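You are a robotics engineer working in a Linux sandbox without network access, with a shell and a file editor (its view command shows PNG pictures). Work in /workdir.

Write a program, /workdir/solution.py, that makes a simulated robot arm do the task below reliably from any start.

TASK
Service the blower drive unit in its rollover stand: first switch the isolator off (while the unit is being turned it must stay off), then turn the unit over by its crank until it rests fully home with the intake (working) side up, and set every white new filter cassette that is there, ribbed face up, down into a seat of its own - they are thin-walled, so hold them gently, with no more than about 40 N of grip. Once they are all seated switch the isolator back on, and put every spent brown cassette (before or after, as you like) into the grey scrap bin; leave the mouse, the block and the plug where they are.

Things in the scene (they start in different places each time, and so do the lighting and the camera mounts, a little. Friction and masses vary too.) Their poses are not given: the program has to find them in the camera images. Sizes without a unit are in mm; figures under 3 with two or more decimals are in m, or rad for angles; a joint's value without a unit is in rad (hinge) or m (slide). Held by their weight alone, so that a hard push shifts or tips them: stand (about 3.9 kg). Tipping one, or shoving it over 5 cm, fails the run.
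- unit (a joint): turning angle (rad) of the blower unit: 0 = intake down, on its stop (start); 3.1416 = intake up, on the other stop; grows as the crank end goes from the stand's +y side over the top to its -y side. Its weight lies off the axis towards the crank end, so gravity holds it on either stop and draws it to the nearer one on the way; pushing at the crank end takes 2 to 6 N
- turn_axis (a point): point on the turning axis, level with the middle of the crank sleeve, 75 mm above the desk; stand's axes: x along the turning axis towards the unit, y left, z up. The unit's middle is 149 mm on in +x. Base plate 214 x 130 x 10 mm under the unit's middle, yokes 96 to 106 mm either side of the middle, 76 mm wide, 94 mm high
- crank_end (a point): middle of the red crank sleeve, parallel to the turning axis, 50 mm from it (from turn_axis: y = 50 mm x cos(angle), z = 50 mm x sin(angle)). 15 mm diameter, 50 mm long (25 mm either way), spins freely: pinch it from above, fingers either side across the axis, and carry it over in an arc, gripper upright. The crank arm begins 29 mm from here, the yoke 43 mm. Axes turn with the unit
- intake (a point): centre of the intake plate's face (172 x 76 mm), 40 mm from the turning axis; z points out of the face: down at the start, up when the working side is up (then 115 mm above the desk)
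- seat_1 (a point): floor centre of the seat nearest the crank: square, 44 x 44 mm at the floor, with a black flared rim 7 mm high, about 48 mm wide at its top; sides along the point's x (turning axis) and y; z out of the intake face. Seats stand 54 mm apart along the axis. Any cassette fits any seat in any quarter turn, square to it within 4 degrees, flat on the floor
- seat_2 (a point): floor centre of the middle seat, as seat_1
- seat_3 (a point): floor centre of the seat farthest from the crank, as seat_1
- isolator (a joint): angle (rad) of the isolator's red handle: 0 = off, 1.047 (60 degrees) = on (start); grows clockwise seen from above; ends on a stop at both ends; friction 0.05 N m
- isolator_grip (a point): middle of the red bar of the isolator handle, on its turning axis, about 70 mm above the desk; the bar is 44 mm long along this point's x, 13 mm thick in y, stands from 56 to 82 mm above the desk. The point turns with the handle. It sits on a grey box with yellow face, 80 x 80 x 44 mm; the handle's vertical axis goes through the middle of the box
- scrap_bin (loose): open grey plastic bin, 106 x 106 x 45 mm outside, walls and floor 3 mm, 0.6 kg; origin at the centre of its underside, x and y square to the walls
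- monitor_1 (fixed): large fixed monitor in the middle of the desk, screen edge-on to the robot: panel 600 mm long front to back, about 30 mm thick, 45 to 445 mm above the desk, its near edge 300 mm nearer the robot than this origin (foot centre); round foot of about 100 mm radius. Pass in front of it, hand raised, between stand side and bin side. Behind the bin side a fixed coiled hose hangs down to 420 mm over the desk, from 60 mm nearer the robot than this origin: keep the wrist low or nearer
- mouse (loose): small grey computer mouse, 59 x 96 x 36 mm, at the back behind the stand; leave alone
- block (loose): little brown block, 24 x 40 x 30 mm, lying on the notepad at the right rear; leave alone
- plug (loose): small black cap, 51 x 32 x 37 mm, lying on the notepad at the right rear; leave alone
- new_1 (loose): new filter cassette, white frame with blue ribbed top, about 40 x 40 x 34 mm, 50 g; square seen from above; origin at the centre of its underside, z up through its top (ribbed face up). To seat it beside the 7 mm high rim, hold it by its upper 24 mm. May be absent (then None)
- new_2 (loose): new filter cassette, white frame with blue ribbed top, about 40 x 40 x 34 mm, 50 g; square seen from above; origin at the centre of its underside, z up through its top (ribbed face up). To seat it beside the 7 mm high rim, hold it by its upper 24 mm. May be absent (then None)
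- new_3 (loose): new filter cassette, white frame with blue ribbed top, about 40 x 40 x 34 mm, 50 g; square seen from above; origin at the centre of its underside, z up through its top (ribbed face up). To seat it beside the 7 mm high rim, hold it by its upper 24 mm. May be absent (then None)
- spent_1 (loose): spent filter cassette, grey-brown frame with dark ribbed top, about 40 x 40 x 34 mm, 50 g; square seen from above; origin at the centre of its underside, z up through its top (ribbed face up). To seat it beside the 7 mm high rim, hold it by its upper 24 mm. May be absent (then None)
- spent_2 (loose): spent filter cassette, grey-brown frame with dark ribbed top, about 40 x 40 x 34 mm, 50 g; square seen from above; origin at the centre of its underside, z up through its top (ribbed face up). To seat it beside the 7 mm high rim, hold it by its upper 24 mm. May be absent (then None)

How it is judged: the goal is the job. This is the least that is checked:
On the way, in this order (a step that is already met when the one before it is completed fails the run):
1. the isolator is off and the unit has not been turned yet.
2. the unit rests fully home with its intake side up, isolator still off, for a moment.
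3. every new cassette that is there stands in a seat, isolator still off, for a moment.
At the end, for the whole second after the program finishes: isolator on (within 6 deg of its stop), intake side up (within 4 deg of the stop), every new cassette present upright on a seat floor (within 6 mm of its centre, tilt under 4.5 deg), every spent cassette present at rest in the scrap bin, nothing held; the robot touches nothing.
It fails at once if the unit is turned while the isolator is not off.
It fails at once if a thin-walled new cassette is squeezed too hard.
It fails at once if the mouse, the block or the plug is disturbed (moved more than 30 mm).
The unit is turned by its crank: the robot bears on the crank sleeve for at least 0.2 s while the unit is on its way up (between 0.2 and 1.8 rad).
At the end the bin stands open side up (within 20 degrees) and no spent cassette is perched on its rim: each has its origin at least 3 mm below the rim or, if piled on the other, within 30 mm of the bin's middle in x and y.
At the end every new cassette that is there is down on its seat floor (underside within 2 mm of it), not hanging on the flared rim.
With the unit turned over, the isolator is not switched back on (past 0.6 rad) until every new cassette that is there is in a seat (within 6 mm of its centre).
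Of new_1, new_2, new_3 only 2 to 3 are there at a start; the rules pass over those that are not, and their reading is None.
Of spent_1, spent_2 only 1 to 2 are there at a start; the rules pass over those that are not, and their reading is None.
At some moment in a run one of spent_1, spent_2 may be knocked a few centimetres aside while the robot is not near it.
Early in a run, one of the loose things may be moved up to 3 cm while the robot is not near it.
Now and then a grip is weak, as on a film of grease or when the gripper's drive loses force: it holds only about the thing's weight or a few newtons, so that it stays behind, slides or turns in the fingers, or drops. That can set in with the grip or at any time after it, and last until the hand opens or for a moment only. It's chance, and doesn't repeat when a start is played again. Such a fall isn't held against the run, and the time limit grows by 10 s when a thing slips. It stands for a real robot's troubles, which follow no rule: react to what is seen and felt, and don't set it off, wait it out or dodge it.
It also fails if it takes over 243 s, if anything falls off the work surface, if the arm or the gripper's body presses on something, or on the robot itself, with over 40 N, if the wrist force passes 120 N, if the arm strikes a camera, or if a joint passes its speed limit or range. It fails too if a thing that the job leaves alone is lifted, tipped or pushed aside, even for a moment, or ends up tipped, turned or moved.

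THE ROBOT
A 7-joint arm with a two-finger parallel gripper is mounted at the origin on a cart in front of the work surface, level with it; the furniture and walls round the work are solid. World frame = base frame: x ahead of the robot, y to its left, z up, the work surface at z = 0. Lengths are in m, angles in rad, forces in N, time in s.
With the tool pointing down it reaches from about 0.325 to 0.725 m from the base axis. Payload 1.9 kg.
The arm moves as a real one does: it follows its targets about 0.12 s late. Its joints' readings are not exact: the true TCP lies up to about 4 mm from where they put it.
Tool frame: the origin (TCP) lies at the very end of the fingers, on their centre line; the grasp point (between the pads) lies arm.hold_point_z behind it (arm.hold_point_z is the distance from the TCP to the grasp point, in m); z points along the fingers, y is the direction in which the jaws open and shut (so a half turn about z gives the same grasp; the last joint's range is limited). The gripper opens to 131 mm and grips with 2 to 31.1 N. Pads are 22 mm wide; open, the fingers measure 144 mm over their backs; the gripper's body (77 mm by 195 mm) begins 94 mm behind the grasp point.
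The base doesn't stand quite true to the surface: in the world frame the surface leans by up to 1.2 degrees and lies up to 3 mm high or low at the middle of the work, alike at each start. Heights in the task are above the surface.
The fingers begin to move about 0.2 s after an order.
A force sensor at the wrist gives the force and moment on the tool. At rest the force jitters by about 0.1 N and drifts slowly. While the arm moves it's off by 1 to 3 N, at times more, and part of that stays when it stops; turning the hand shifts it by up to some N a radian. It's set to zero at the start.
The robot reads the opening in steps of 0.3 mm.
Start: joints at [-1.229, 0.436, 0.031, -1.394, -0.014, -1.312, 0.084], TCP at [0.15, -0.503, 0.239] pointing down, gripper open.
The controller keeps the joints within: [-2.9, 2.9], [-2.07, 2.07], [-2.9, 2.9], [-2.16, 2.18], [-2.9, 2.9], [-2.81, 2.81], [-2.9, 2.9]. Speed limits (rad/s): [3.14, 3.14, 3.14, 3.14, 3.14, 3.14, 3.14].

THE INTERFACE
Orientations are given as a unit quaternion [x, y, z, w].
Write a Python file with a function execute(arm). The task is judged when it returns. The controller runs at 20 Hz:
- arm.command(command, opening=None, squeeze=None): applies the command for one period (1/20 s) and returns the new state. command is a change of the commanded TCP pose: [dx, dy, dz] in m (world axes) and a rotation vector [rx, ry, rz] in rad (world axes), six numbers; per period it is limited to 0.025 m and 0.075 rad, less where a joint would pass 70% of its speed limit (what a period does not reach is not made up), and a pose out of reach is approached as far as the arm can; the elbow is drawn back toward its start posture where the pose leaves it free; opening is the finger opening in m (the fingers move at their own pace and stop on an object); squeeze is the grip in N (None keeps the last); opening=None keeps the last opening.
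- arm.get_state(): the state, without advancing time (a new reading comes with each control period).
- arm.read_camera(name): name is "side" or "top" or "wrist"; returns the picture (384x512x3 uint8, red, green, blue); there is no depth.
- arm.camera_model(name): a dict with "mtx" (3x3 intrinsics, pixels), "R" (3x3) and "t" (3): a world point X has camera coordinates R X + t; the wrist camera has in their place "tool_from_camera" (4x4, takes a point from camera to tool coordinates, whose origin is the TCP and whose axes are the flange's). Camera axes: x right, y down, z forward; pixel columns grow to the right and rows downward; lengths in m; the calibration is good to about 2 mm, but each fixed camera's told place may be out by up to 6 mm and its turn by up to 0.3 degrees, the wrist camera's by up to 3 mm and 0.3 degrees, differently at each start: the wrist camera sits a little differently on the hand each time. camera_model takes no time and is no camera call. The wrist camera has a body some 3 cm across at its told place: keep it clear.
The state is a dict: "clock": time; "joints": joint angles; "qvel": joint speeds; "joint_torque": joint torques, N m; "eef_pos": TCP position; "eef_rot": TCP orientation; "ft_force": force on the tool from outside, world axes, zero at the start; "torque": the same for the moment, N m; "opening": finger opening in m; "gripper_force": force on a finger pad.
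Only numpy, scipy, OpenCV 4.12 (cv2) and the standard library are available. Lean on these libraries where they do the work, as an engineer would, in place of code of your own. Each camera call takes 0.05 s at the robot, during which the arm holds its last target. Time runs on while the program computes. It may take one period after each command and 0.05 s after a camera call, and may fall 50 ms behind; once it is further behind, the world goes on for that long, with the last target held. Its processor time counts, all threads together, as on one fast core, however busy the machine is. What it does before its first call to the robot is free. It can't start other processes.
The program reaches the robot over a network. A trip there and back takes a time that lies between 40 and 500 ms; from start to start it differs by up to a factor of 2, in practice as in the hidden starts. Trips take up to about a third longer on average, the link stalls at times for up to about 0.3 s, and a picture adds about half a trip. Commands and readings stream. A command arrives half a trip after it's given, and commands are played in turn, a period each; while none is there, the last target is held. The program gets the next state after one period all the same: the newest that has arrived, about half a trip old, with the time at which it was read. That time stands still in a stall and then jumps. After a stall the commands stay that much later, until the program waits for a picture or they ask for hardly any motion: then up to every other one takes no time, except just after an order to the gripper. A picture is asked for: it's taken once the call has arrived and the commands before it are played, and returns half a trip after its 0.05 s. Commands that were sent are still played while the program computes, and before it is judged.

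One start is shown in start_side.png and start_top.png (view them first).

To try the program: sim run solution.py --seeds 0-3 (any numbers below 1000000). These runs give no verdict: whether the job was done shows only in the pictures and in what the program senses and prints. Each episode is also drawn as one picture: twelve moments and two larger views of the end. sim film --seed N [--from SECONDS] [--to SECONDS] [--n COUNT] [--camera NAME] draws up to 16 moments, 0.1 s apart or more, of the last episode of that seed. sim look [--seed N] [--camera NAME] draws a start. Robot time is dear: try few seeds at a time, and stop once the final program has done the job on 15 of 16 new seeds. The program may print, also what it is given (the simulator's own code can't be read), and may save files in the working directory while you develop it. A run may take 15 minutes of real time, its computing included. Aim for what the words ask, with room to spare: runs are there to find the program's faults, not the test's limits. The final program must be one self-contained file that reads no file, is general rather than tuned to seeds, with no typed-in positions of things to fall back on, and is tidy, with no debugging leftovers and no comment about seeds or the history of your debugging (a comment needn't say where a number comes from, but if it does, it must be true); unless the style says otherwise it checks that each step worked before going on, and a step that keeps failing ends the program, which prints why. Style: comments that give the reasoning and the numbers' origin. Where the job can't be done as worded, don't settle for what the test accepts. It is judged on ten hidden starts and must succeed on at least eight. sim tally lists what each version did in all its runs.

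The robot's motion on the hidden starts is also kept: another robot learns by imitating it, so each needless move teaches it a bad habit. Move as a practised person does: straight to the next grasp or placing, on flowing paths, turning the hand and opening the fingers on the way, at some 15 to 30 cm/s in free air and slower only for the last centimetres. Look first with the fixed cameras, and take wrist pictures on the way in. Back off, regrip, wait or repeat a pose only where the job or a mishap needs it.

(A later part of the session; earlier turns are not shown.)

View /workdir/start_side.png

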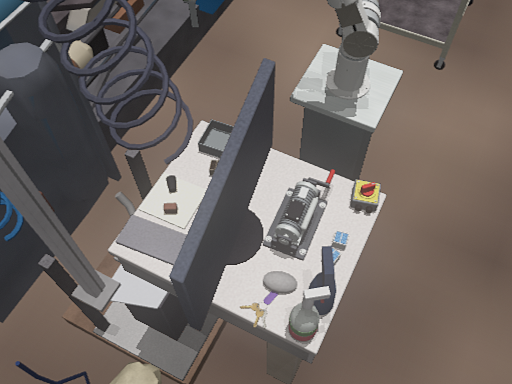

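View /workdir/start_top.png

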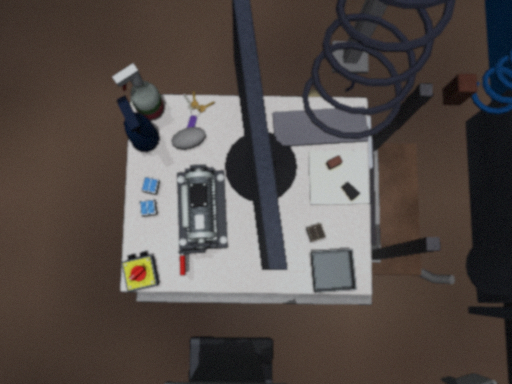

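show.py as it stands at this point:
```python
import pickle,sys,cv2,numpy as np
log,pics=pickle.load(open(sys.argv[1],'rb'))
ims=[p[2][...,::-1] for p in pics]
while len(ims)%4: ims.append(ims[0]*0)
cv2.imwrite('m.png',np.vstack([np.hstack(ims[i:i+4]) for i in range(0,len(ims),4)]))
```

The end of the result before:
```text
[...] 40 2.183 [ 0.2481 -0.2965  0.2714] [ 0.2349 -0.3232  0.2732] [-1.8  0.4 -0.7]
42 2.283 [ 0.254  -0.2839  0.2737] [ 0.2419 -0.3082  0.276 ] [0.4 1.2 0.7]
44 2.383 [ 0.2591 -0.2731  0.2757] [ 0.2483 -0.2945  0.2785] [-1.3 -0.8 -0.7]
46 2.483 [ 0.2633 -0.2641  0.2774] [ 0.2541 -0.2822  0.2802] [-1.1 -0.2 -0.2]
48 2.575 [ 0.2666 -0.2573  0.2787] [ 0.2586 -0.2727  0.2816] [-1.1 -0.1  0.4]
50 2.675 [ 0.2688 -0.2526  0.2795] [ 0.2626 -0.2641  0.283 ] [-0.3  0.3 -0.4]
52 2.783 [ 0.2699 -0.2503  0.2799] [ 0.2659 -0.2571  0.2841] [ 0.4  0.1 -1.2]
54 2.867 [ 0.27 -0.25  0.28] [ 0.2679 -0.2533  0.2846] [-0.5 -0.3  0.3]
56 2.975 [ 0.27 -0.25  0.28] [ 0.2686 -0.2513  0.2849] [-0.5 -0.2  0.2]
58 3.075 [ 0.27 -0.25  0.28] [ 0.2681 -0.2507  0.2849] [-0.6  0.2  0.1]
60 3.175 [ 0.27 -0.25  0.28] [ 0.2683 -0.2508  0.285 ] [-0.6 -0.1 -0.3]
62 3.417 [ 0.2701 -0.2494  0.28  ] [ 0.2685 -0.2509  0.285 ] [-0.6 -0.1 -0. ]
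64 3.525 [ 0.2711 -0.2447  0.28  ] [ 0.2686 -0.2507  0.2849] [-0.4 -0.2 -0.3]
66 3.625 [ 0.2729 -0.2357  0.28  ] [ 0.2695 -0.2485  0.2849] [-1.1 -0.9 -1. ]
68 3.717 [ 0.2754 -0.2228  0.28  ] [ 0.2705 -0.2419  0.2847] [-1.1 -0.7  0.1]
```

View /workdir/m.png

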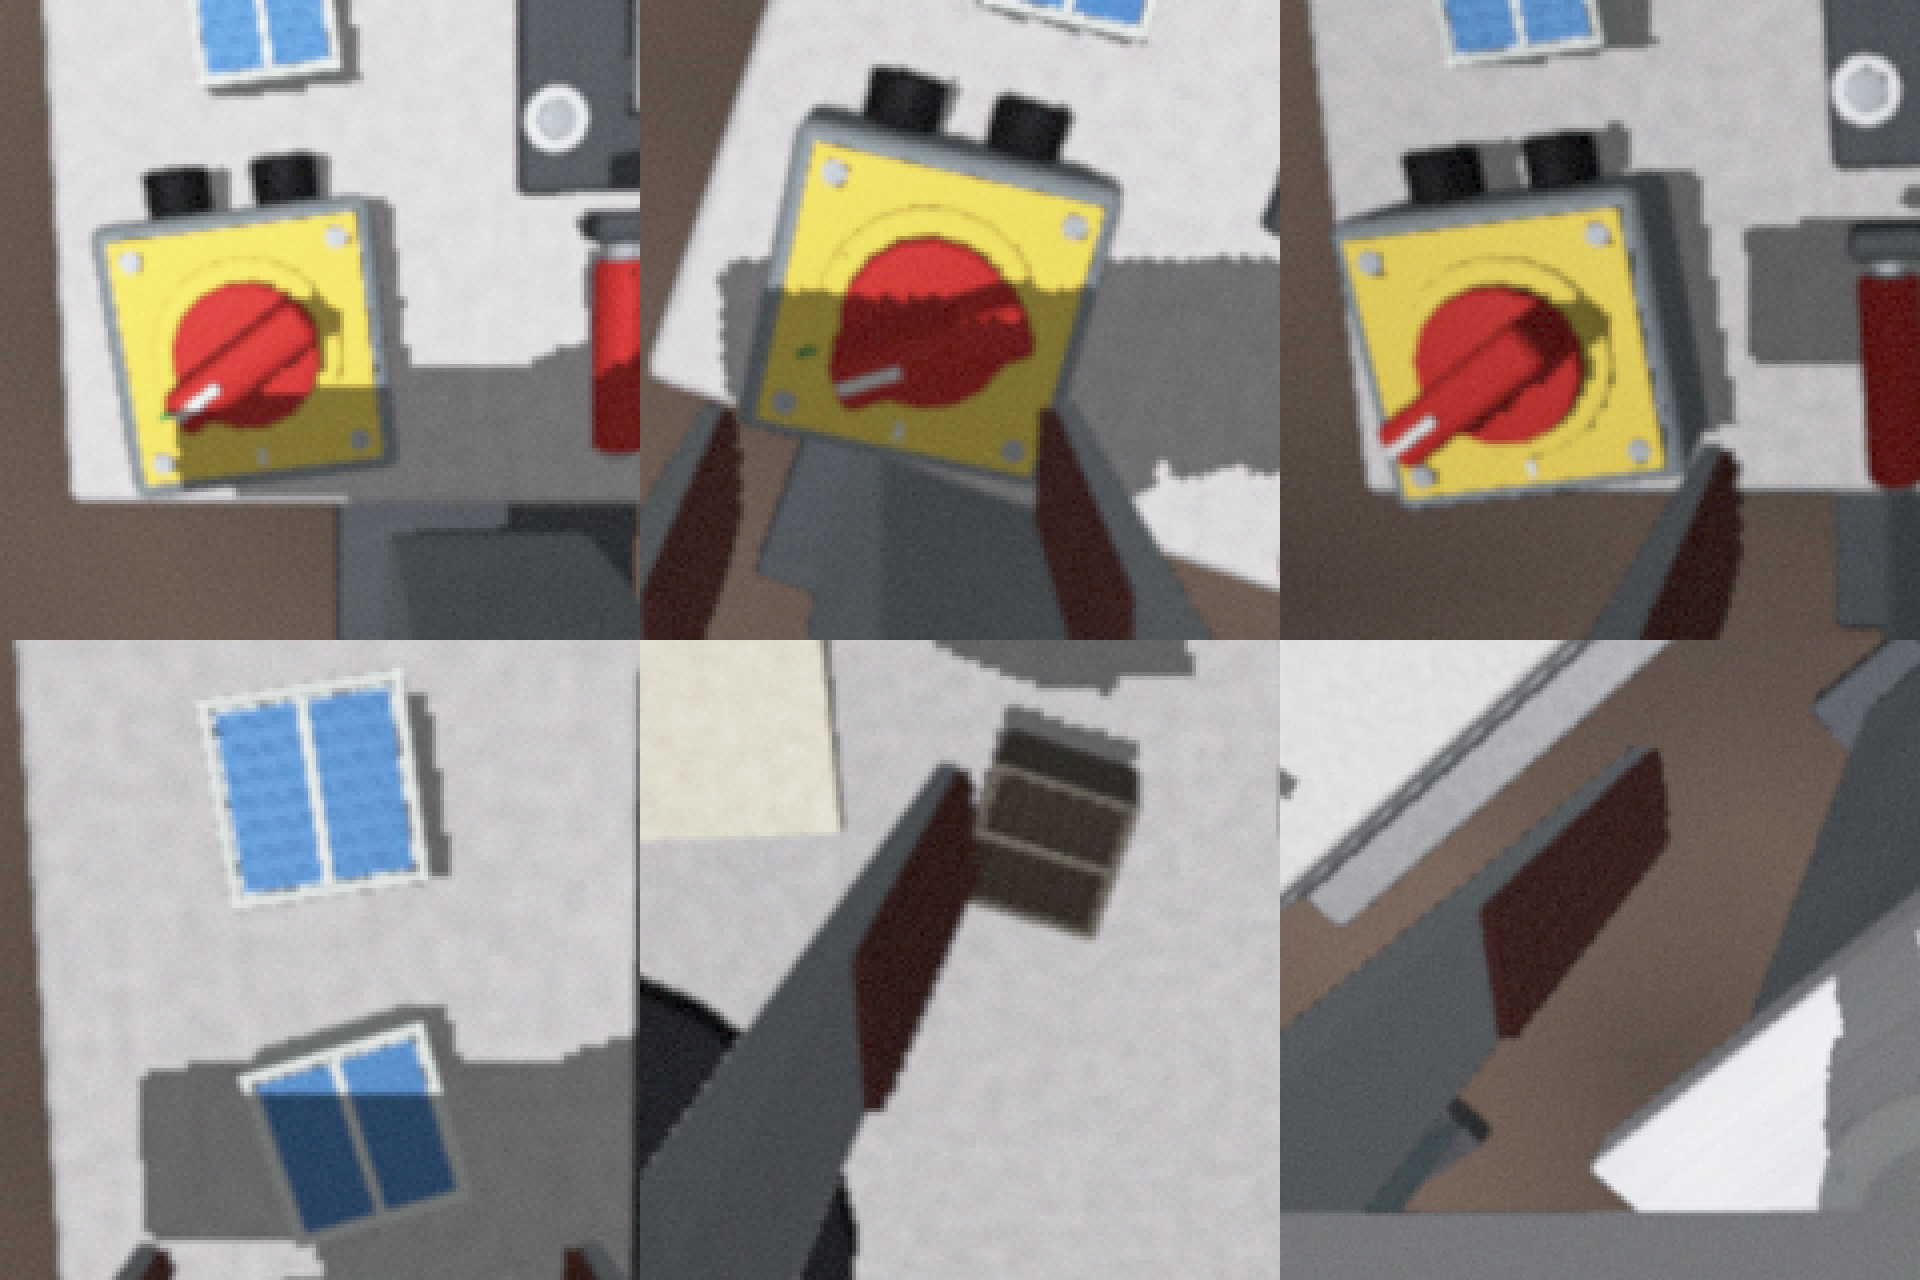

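```bash
cd /workdir; cat > vis0.py <<'E'
class View:
    def __init__(s,name,m,img,st):
        s.img=img; s.K=np.array(m['mtx'])
        if name=='wrist':
            T=np.eye(4); T[:3,:3]=Rot.from_quat(st['eef_rot']).as_matrix(); T[:3,3]=st['eef_pos']; T=T@m['tool_from_camera']
            s.R=T[:3,:3].T; s.c=T[:3,3]
        else: s.R=m['R']; s.c=-m['R'].T@m['t']
    def plane(s,uv,z):
        uv=np.atleast_2d(uv); d=np.c_[uv,np.ones(len(uv))]@np.linalg.inv(s.K).T@s.R
        return s.c+d*((z-s.c[2])/d[:,2])[:,None]
    def proj(s,X):
        p=(np.atleast_2d(X)-s.c)@s.R.T@s.K.T; return p[:,:2]/p[:,2:]
    def rects(s,kind,z):
        f=s.img.astype(float)+4; r,g,b=f[...,0],f[...,1],f[...,2]
        m={'y':(b<0.62*g)&(g>0.75*r)&(g>50),'r':(r>2*g)&(r>2*b)&(r>60),'b':(b>1.45*r)&(b>60)&(g>1.2*r)}[kind].astype(np.uint8)
        m=cv2.morphologyEx(m,cv2.MORPH_CLOSE,np.ones((5,5),np.uint8))
        out=[]
        for c in cv2.findContours(m,cv2.RETR_EXTERNAL,cv2.CHAIN_APPROX_NONE)[0]:
            if cv2.contourArea(c)<60: continue
            (x,y),(w,h),a=cv2.minAreaRect((s.plane(c[:,0],z)[:,:2]*1000).astype(np.float32))
            if a>45: a-=90;w,h=h,w
            out.append(np.array([x,y,w,h,a]))
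        return out
E
python3 - <<'E'
import pickle,numpy as np,cv2
from scipy.spatial.transform import Rotation as Rot
exec(open('vis0.py').read())
np.set_printoptions(precision=1,suppress=True)
log,pics=pickle.load(open('d/ex1.pkl','rb'))
for i in (0,3,5,6,7,10,11,13):
    v=View(*pics[i]); print(i,v.c*1000)
    for k,z in(('y',.044),('r',.075),('b',.034)): print('  ',k,*v.rects(k,z))
E
```

```text
0 [ 388.3  -39.5 1367.7]
   y [442.1 219.9  71.1  70.9   7.2]
   r [440.8 214.3  32.2  35.3   0.1]
   b [536.9 215.3  31.8  31.4   1.9] [600.3 208.4  32.4  32.8  16.4] [670.2 217.4  32.3  31.9   2.1] [1038.4 -726.2  322.    95.2   -5. ]
3 [387.6  97.7 442.9]
   y [435.2 222.7  69.7  69.8   7.4]
   r [433.1 217.8  36.8  43.1 -15.7] [437.2 123.6  48.1  12.6   1.4]
   b [531.8 218.7  36.   33.6   7.2]
5 [467.6 197.8 363.1]
   y [434.7 222.8  69.   69.3   7. ]
   r [436.1 221.7  37.1  38.6  -0.1] [436.3 124.5  48.9  13.4   3. ]
   b [529.6 218.4  33.6  33.4   7.4] [589.3 209.8  26.2  33.4  16.5]
6 [493.9 251.5 303.2]
   y [434.8 221.9  68.8  69.4   7.1]
   r [436.2 124.5  50.1  15.    2.2] [440.  223.8  35.9  41.8  19.9]
   b [529.5 217.6  33.6  33.4   7.2] [592.7 209.9  34.1  33.7  16.2]
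7 [507.4 122.7 323.1]
   y [436.1 222.7  69.   70.1   7.2]
   r [436.2 216.9  49.8  36.9 -26.4] [437.3 123.   49.6  13.3   3.6]
   b [531.5 218.3  33.8  33.8   7.8] [594.7 211.1  34.3  34.1  16.9]
10 [617.6  98.  382.5]
   y [405.1 229.5   8.9  31.2  11.2] [444.4 225.1  52.7  70.3   7.9]
   r [436.8 124.8  51.3  13.6   3. ] [444.5 223.4  36.7  56.8  26.2]
   b [531.6 220.   33.   33.7   7.6] [594.7 212.9  33.8  33.6  17.3] [665.  221.5  34.1  34.    8.6]
11 [647.6 208.  323.1]
   y [435.6 224.2  68.7  69.4   7.1]
   r [436.2 125.9  51.7  13.7   3.3] [443.2 223.6  59.2  36.2  -5.1]
   b [530.4 220.   33.   33.6   7.9] [593.3 212.3  33.1  33.2  17.2] [663.  220.4  33.6  33.7   8.7]
13 [647.7 207.8 262.7]
   y [452.1 225.6  36.8  69.7   6.4]
   r [473.2 221.3  11.4  30.6  -0.2]
   b [530.7 219.4  33.1  33.3   7.6] [593.3 211.7  33.3  33.7  17. ] [663.1 219.6  34.   33.9   8.7]
```

```bash
cd /workdir; cat exl.py vis0.py > ex2.py; cat >> ex2.py <<'E'
def touch(a,x,y,yaw):
    a.go([x,y,0.10],yaw); a.go([x,y,0.012],yaw); a.wait(8); f0=a.st['ft_force'][2]
    for i in range(120):
        a.step(a.p-[0,0,0.0002],a.r)
        if a.st['ft_force'][2]-f0>3: break
    z=a.st['eef_pos'].copy(); a.wait(6)
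    print('touch',z.round(4),a.st['eef_pos'].round(4),a.p.round(4),(a.st['ft_force'][2]-f0).round(1))
    a.go([x,y,0.10],yaw)
def execute(arm):
    a=A(arm); a.p=np.array([0.15,-0.5031,0.2386]); a.r=Rot.from_rotvec(np.radians([-0.55,-0.15,-0.08]))*a.r
    a.wait(1,opening=0.0)
    a.go([0.42,-0.30,0.15],-90); touch(a,0.56,-0.32,-90); a.go([0.42,-0.28,0.2],-60)
    a.go([0.30,-0.15,0.26],-20); a.go([0.32,0.12,0.2],0,opening=0.045); a.go([0.435,0.222,0.13],-53); a.pic()
    a.go([0.435,0.222,0.062],-53); a.wait(16,opening=0,squeeze=12); a.pic(); n=len(a.log)
    a.go([0.435,0.222,0.062],11,v=0.05); a.wait(6)
    for l in a.log[n::2]: print(np.degrees(Rot.from_quat(l[2]['eef_rot']).as_euler('zyx')[0]).round(1),l[2]['ft_force'].round(1),l[2]['torque'].round(2),round(l[2]['opening'],4),round(l[2]['gripper_force'],1))
    a.pic(); a.wait(10,opening=0.045); a.go([0.435,0.222,0.11],7); a.pic();a.go([0.436,0.124,0.12],3); a.pic()
    a.go([0.436,0.124,0.062],3); a.wait(16,opening=0,squeeze=15); a.pic(); n=len(a.log)
    ya=np.radians(3.3); ey=np.array([-np.sin(ya),np.cos(ya),0]); ex=np.array([np.cos(ya),np.sin(ya),0]); c=np.array([0.436,0.124,0.075])-0.05*ey
    for i in range(1,61):
        th=np.pi*(1-np.cos(np.pi*i/60))/2; r=Rot.from_rotvec(-ex*np.radians(10)*th/np.pi)*down(np.radians(3))
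        a.step(c+0.05*(ey*np.cos(th)+np.array([0,0,1])*np.sin(th))+r.apply([0,0,0.013]),r)
    a.wait(6)
    for l in a.log[n::3]: print(l[2]['eef_pos'].round(4),l[2]['ft_force'].round(1),l[2]['torque'].round(2),round(l[2]['opening'],4),round(l[2]['gripper_force'],1))
    a.pic(); a.pic('top'); a.wait(10,opening=0.065); a.go([0.44,0.05,0.14],3); a.go([0.50,0.11,0.17],3); a.pic(); a.go([0.585,0.085,0.16],3); a.pic(); a.pic('top');a.pic('side')
    a.go([0.63,0.21,0.22],0); a.pic();a.go([0.62,0.2,0.2],60); a.pic(); a.go([0.62,0.2,0.14],0,opening=0)
    touch(a,0.63,0.265,0); touch(a,0.50,0.27,0); a.go([0.50,0.2,0.15],0);a.go([0.41,0.1,0.15],0); touch(a,0.405,0.08,0)
    a.save('d/ex2.pkl')
E
sim run ex2.py --seeds 0; python3 show.py d/ex2.pkl
```

View /workdir/m.png

```text
seed 0: ran (65.73 s)
  peaks (forces smoothed over 0.04 s; joint_speed as a share of its limit): {'wrist_N': 10.4, 'joint_speed': 0.34}
  printed:
    touch [ 0.56   -0.32   -0.0029] [ 0.56  -0.32  -0.003] [ 0.56   -0.32   -0.0042] 6.4
    wrist [0.435 0.222 0.13 ] [-0.     -0.0001 -0.0003] [-0.06  0.11 -0.  ] [ 0.51  0.46  0.05 -1.7  -0.03 -0.99  1.5 ] [-1.   0.1 -0.1]
    wrist [0.435 0.222 0.062] [0.0007 0.0005 0.0003] [ 0.01 -0.01  0.03] [ 0.54  0.57  0.01 -1.75 -0.01 -0.82  1.48] [1.5 1.6 2.2]
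    53.0 [1.5 1.6 2.2] [ 0.42 -0.52  0.05] 0.0131 12.0
    52.9 [1.9 1.8 2.5] [ 0.45 -0.56  0.02] 0.0131 12.0
    52.4 [1.3 1.5 2.1] [ 0.45 -0.6  -0.04] 0.0131 12.0
    51.2 [1.3 1.1 4.6] [ 0.41 -0.5  -0.04] 0.0131 12.0
    48.8 [1.5 1.6 4.2] [ 0.44 -0.55 -0.04] 0.0131 12.0
    46.0 [1.5 1.1 5.5] [ 0.45 -0.59 -0.05] 0.0131 12.0
    41.8 [1.4 1.2 5.4] [ 0.44 -0.56 -0.05] 0.0131 12.0
    37.8 [1.8 1.6 4.9] [ 0.45 -0.55 -0.05] 0.0131 12.0
    32.8 [0.4 1.7 5.1] [ 0.44 -0.55 -0.05] 0.0131 12.0
    27.1 [1.6 1.3 5. ] [ 0.41 -0.55 -0.06] 0.0131 12.0
    21.6 [1.6 1.2 3.9] [ 0.41 -0.54 -0.06] 0.0131 12.0
    16.0 [-0.5  0.5  5.1] [ 0.41 -0.53 -0.03] 0.0131 12.0
    10.7 [1.1 1.  4.6] [ 0.41 -0.52 -0.05] 0.0131 12.0
    6.0 [1.6 0.3 4.2] [ 0.42 -0.48 -0.05] 0.0131 12.0
    1.0 [1.1 0.4 4.8] [ 0.4  -0.49 -0.04] 0.0131 12.0
    -2.9 [0.7 0.9 5.1] [ 0.4  -0.47 -0.04] 0.0131 12.0
    -6.2 [0.6 1.9 4.9] [ 0.4  -0.46 -0.03] 0.0131 12.0
    -8.1 [0.3 1.6 4.2] [ 0.47 -0.47 -0.33] 0.0131 12.2
    -9.7 [0.8 1.3 3.9] [ 0.48 -0.48 -0.38] 0.0137 12.6
    -10.4 [1.9 1.9 2.1] [ 0.51 -0.71 -0.41] 0.0137 12.9
    -10.7 [2.3 1.7 2. ] [ 0.5  -0.74 -0.41] 0.0141 13.0
    wrist [0.435 0.222 0.062] [ 0.0005 -0.0001  0.0001] [-0.1  -0.07  0.  ] [ 0.45  0.54  0.14 -1.79 -0.1  -0.82  0.44] [3.1 0.7 3.7]
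    wrist [0.435 0.222 0.11 ] [-0.0002 -0.0001 -0.0002] [-0.11  0.03  0.01] [ 0.5   0.48  0.06 -1.73 -0.04 -0.94  0.46] [-1.2 -0.6  0. ]
    wrist [0.436 0.124 0.12 ] [-0.0003 -0.      0.    ] [-0.09  0.01  0.02] [ 0.38  0.42 -0.02 -1.8   0.01 -0.92  0.3 ] [-1.4 -0.5 -0.1]
    wrist [0.436 0.124 0.062] [ 0.0001 -0.001   0.0001] [-0.18  0.   -0.02] [ 0.39  0.52 -0.04 -1.86  0.03 -0.77  0.28] [-1.  -4.7  3.4]
    [0.4361 0.123  0.0621] [-1.  -4.9  3.5] [-0.97 -0.03 -0.05] 0.0147 15.0
    [0.4363 0.1237 0.0621] [-0.3 -4.5  2.9] [-0.9  -0.1  -0.09] 0.0147 15.0
    [0.4363 0.1242 0.0622] [ 1.8 -4.4 -5. ] [-0.8  -0.63 -0.11] 0.0147 15.0
    [0.4361 0.1246 0.0657] [ 2.  -2.9 -5.5] [-0.58 -0.75 -0.14] 0.0147 15.0
    [0.436  0.1238 0.0715] [ 2.4 -3.1 -6.3] [-0.47 -0.74 -0.14] 0.0147 15.0
    [0.4359 0.1218 0.0784] [ 2.5 -1.5 -6.7] [-0.31 -0.7  -0.13] 0.0147 15.0
    [0.4359 0.1188 0.0852] [ 0.9 -1.3 -7.7] [-0.15 -0.65 -0.14] 0.0147 15.0
    [0.4359 0.1136 0.0931] [ 0.2 -0.8 -6.5] [ 0.08 -0.53 -0.13] 0.0147 15.0
    [0.4359 0.1136 0.0931] [ 0.2 -0.8 -6.5] [ 0.08 -0.53 -0.13] 0.0147 15.0
    [0.4362 0.1043 0.102 ] [-0.5  0.3 -5.3] [ 0.24 -0.12 -0.15] 0.0147 15.0
    [0.436  0.0995 0.1044] [-2.4  0.3 -8. ] [ 0.46 -0.06 -0.11] 0.0147 15.0
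    [0.4363 0.0885 0.1088] [-1.4  2.7 -7.5] [0.58 0.19 0.01] 0.0147 14.9
    [0.4373 0.0758 0.1112] [-3.3  1.  -8.3] [0.73 0.53 0.14] 0.0147 15.0
    [0.439  0.0645 0.1119] [-4.   2.4 -1.9] [0.87 0.83 0.21] 0.0147 15.2
    [0.4408 0.0501 0.1103] [-6.2  2.4  5.9] [0.34 1.19 0.19] 0.0147 15.2
    [0.4422 0.037  0.1051] [-5.9 -1.   4.9] [-0.34  0.95  0.2 ] 0.0147 15.3
    [0.4433 0.0273 0.098 ] [-4.4 -2.2  6.4] [-0.75  0.71  0.22] 0.0147 15.2
    [0.4438 0.0226 0.09  ] [-2.6 -2.8  3. ] [-0.71  0.56  0.14] 0.0147 15.1
    [0.4434 0.0213 0.0803] [-1.9 -4.3  2.5] [-0.77  0.26 -0.01] 0.0147 15.0
    [0.4432 0.0212 0.0762] [-2.3 -4.6  2.2] [-0.8   0.15 -0.07] 0.0147 15.0
    [0.4429 0.0215 0.0669] [ 0.1 -4.4 -0.1] [-0.8  -0.13 -0.18] 0.0147 15.1
    [0.4427 0.0218 0.0637] [ 0.2 -4.9 -0.1] [-0.78 -0.26 -0.2 ] 0.0147 15.1
    wrist [0.4419 0.0219 0.0622] [0.0007 0.0002 0.    ] [-0.07 -0.09  0.  ] [ 0.39  0.55 -0.16 -1.88 -0.13 -0.76  0.29] [ 1.4 -4.2 -0.7]
    top [0.4419 0.0219 0.0622] [0.0007 0.0002 0.    ] [-0.08 -0.08  0.03] [ 0.39  0.55 -0.16 -1.88 -0.13 -0.76  0.29] [ 2.3 -4.2 -1.2]
    wrist [0.5  0.11 0.17] [-0.0004  0.0001 -0.0006] [-0.12  0.09  0.04] [ 0.3   0.47 -0.01 -1.55  0.   -1.12  0.24] [-1.1 -0.7 -0. ]
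    wrist [0.585 0.085 0.16 ] [-0.      0.0003 -0.0002] [-0.1   0.02  0.05] [ 0.18  0.64  0.05 -1.28 -0.03 -1.22  0.18] [-1.3 -0.7  0.1]
    top [0.585 0.085 0.16 ] [-0. -0. -0.] [-0.1   0.02  0.01] [ 0.18  0.64  0.05 -1.28 -0.04 -1.22  0.18] [-1.2 -0.7  0.2]
    side [0.585 0.085 0.16 ] [-0.     -0.     -0.0001] [-0.11  0.02  0.01] [ 0.18  0.64  0.06 -1.29 -0.04 -1.22  0.18] [-1.2 -0.5  0.3]
    wrist [0.63 0.21 0.22] [-0.0001  0.     -0.0006] [-0.13  0.06  0.02] [ 0.31  0.78  0.17 -0.84 -0.12 -1.52  0.44] [-0.9 -0.8  0.3]
    wrist [0.62 0.2  0.2 ] [-0.0001 -0.0001  0.0001] [-0.08 -0.09  0.01] [ 0.24  0.73  0.28 -1.   -0.19 -1.43 -0.57] [-0.9 -1.8  0.2]
    touch [0.63   0.265  0.0016] [0.6301 0.265  0.0015] [ 6.30e-01  2.65e-01 -2.00e-04] 7.2
    touch [ 0.5     0.27   -0.0011] [ 0.5     0.27   -0.0012] [ 0.5     0.27   -0.0028] 8.5
    touch [ 0.405   0.08   -0.0042] [ 0.405   0.08   -0.0043] [ 0.405   0.08   -0.0054] 10.3
seed 0 drawn, picture: /workdir/pics/film_14_0.png
1 run
```

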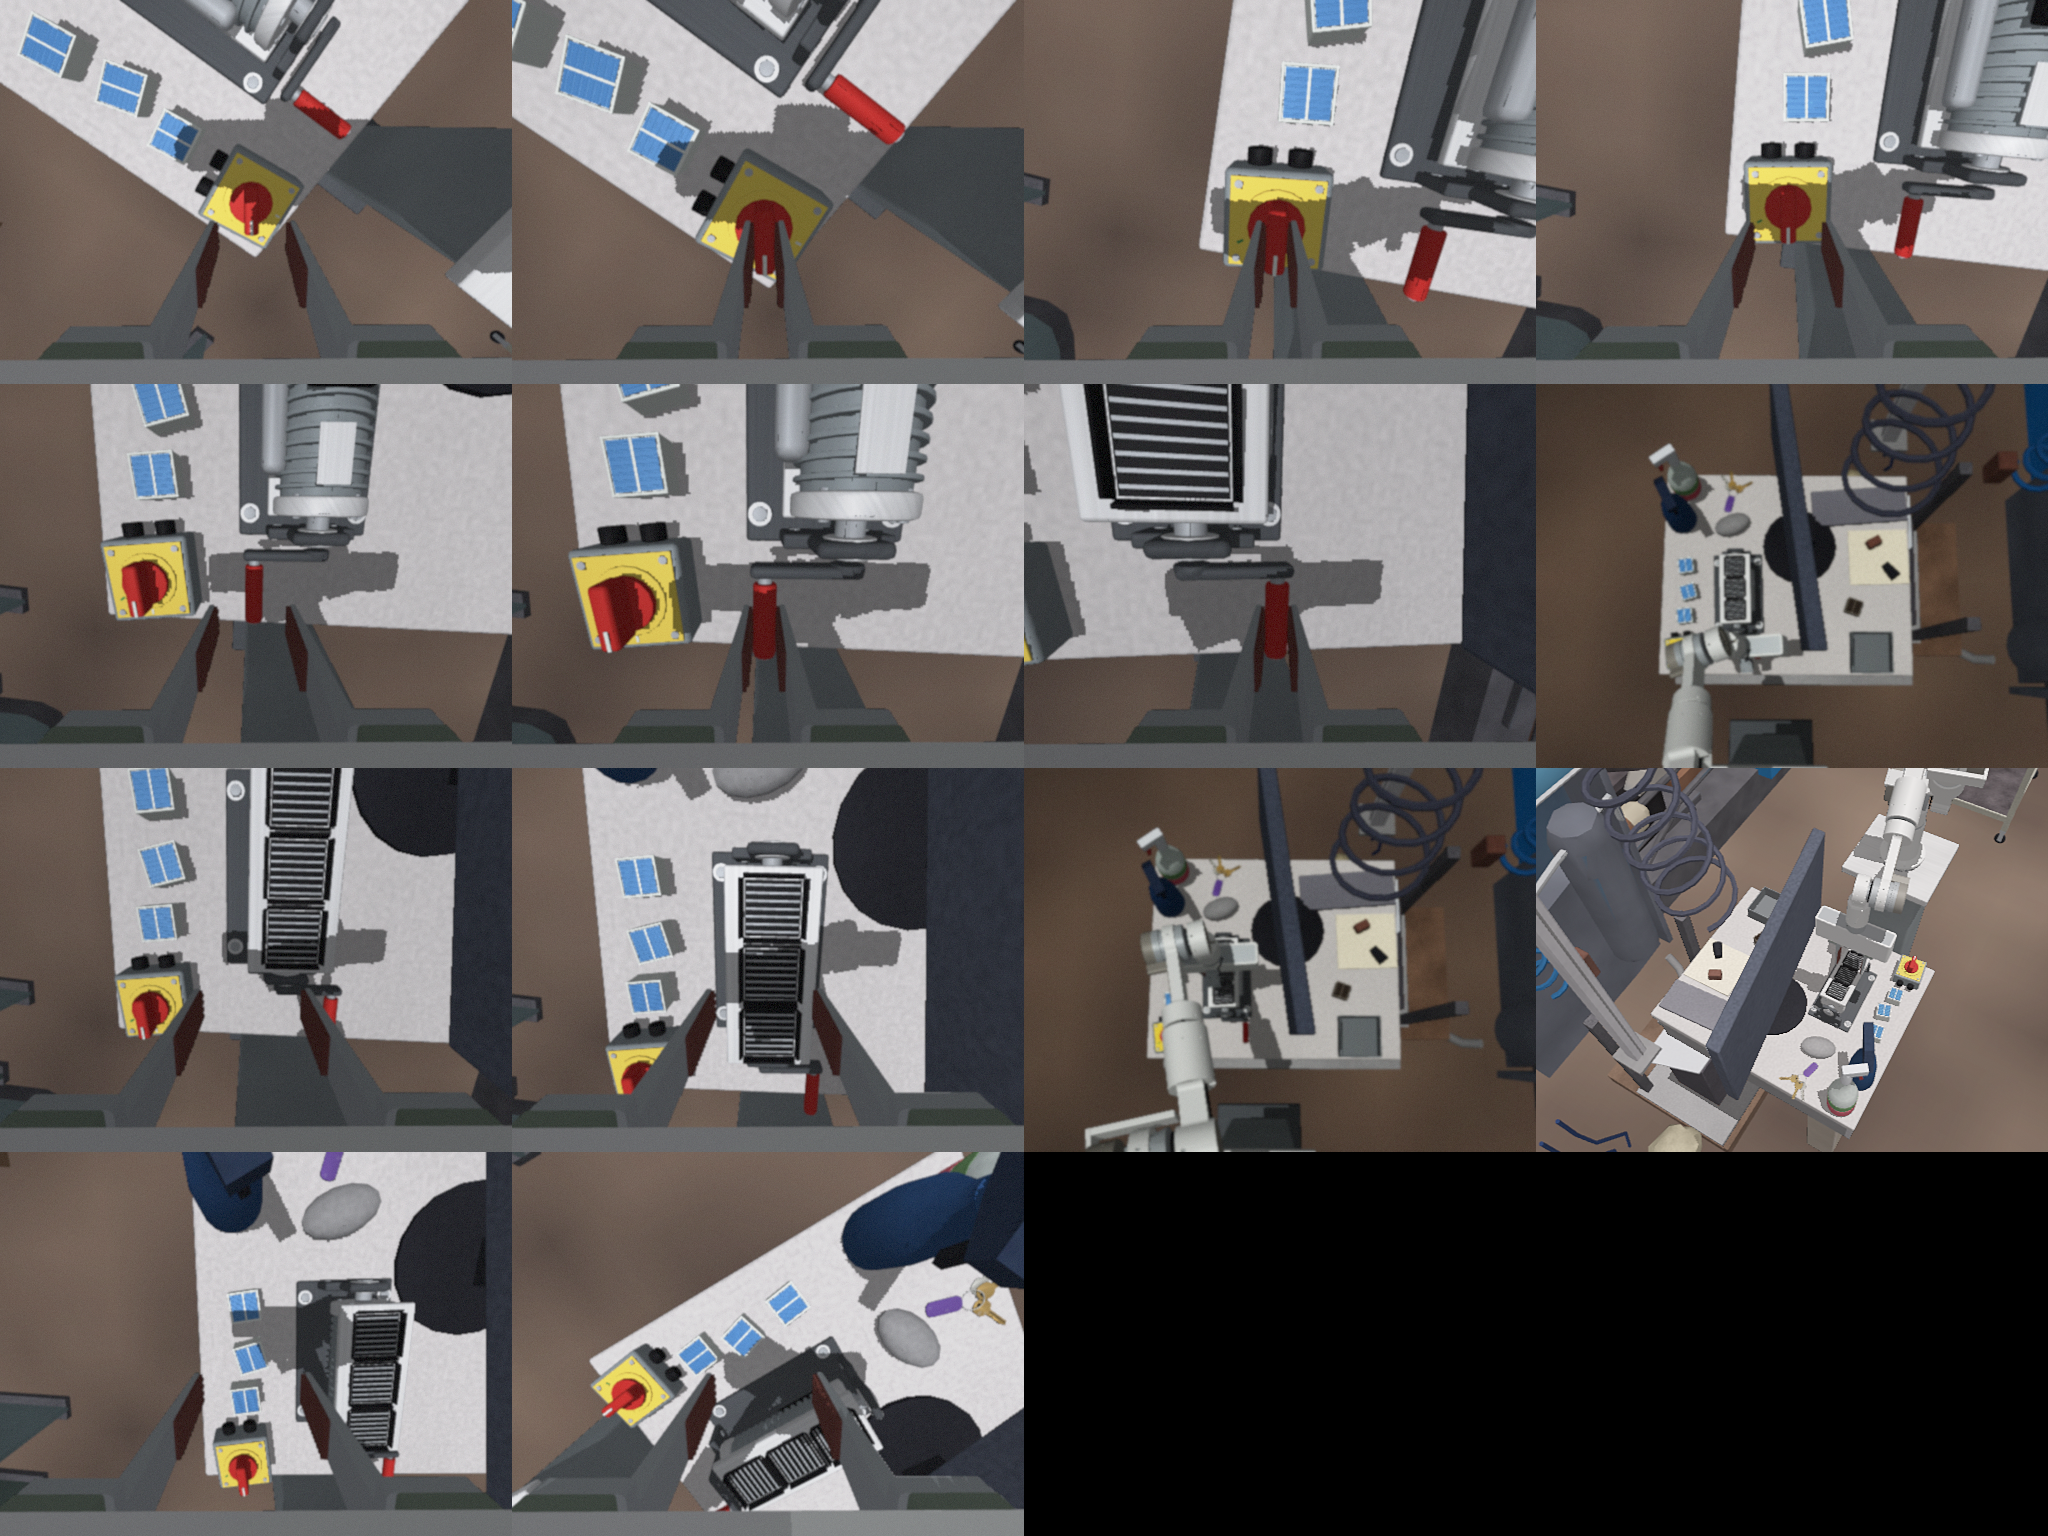

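```bash
cd /workdir; python3 -c "
import pickle,cv2,numpy as np
log,pics=pickle.load(open('d/ex2.pkl','rb'))
g=lambda a:(255*(a/255.)**0.55).astype(np.uint8)
z=lambda i,x,y,w=160:cv2.resize(g(pics[i][2][y:y+w,x:x+w,::-1]),(640,640),interpolation=cv2.INTER_NEAREST)
cv2.imwrite('m.png',np.vstack([np.hstack([z(10,100,50,128),z(11,270,230,128),z(12,160,0)]),np.hstack([z(13,352,0),z(9,180,70),z(9,180,160)])]))"
```

View /workdir/m.png

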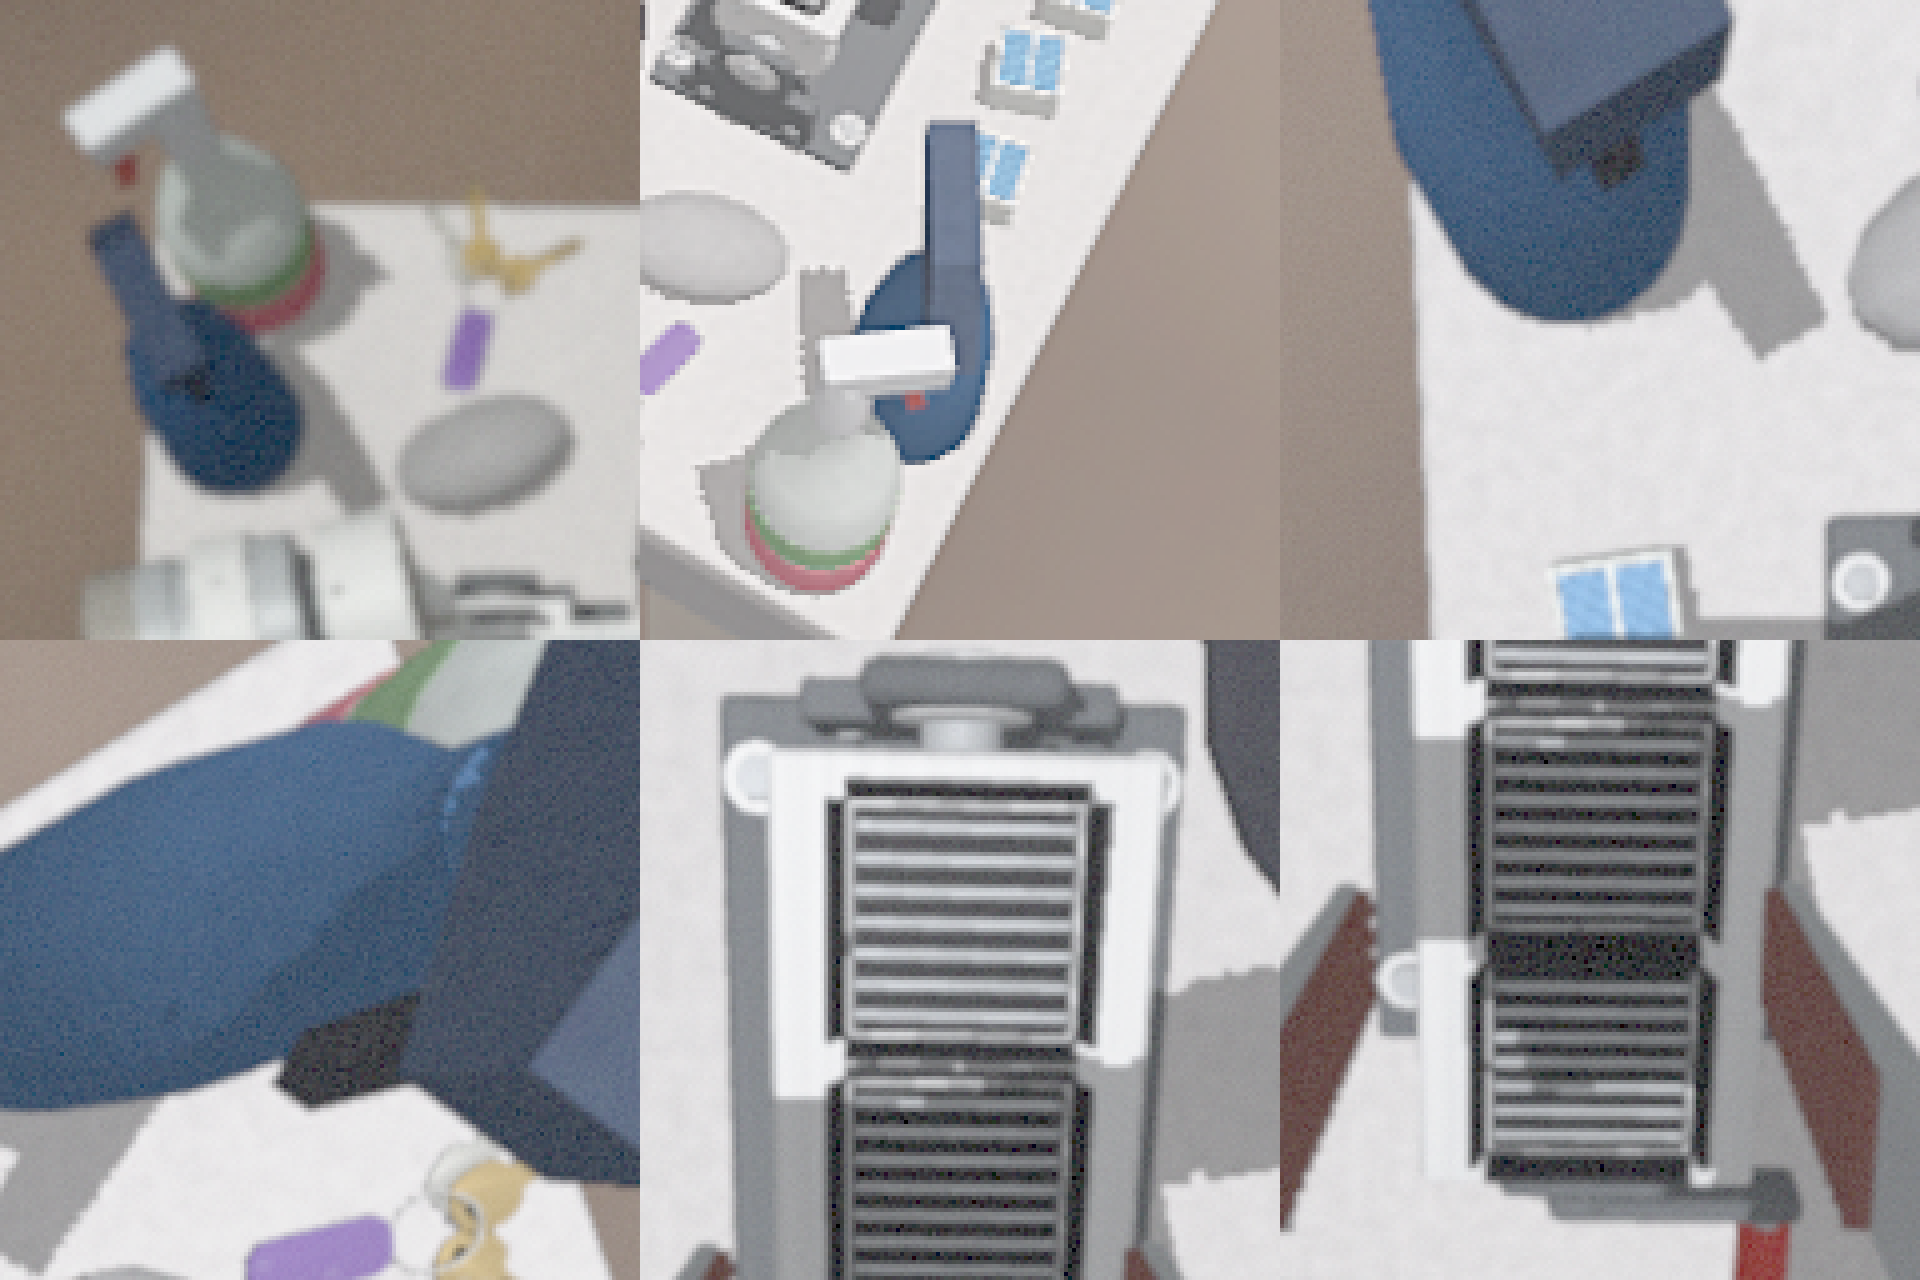

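```bash
cd /workdir; python3 - <<'E'
import pickle,numpy as np,cv2
from scipy.spatial.transform import Rotation as Rot
exec(open('vis0.py').read())
np.set_printoptions(precision=3,suppress=True)
log,pics=pickle.load(open('d/ex2.pkl','rb'))
V=[View(*p) for p in pics]
for z in (0.2,0.24,0.27,0.3,0.32):
    print(z,V[11].plane([[270+(932-640)/5,230+122/5],[270+(978-640)/5,230+122/5]],z)[:,:2].ravel(),V[12].plane([[160+(1545-1280)/4,130/4],[160+(1728-1280)/4,12/4]],z)[:,:2].ravel(),V[13].plane([352+530/4,(1065-640)/4],z))
print(V[12].plane([160+(1580-1280)/4,322/4],0))
# ortho of plate
def ortho(v,c,yaw,hx,hy,z,s=0.00025):
    a,b=np.meshgrid(np.arange(hx,-hx,-s),np.arange(hy,-hy,-s),indexing='ij')
    P=np.stack([c[0]+a*np.cos(yaw)-b*np.sin(yaw),c[1]+a*np.sin(yaw)+b*np.cos(yaw),a*0+z],-1)
    uv=v.proj(P.reshape(-1,3)).reshape(*a.shape,2).astype(np.float32)
    return cv2.remap(v.img[...,::-1],uv[...,0],uv[...,1],cv2.INTER_LINEAR)
ims=[ortho(V[i],(0.588,0.083),np.radians(3.3),0.11,0.05,0.115) for i in (6,8,9,12)]
for im in ims:
    for k in (-54,0,54):
        cv2.rectangle(im,(200-88,440+4*k-88),(200+88,440+4*k+88),(0,0,255))
    cv2.rectangle(im,(200-152,440-344),(200+152,440+344),(0,255,0))
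cv2.imwrite('m.png',(255*(np.hstack(ims)/255)**0.6).astype(np.uint8))
E
```

View /workdir/m.png

```text
0.2 [0.728 0.2   0.716 0.22 ] [0.757 0.226 0.774 0.197] [[0.784 0.2   0.2  ]]
0.24 [0.745 0.204 0.734 0.223] [0.746 0.223 0.759 0.2  ] [[0.755 0.213 0.24 ]]
0.27 [0.758 0.207 0.748 0.226] [0.737 0.22  0.748 0.201] [[0.733 0.224 0.27 ]]
0.3 [0.771 0.21  0.761 0.228] [0.729 0.217 0.737 0.203] [[0.712 0.234 0.3  ]]
0.32 [0.78  0.212 0.77  0.23 ] [0.723 0.216 0.729 0.204] [[0.698 0.241 0.32 ]]
[[0.758 0.233 0.   ]]
```

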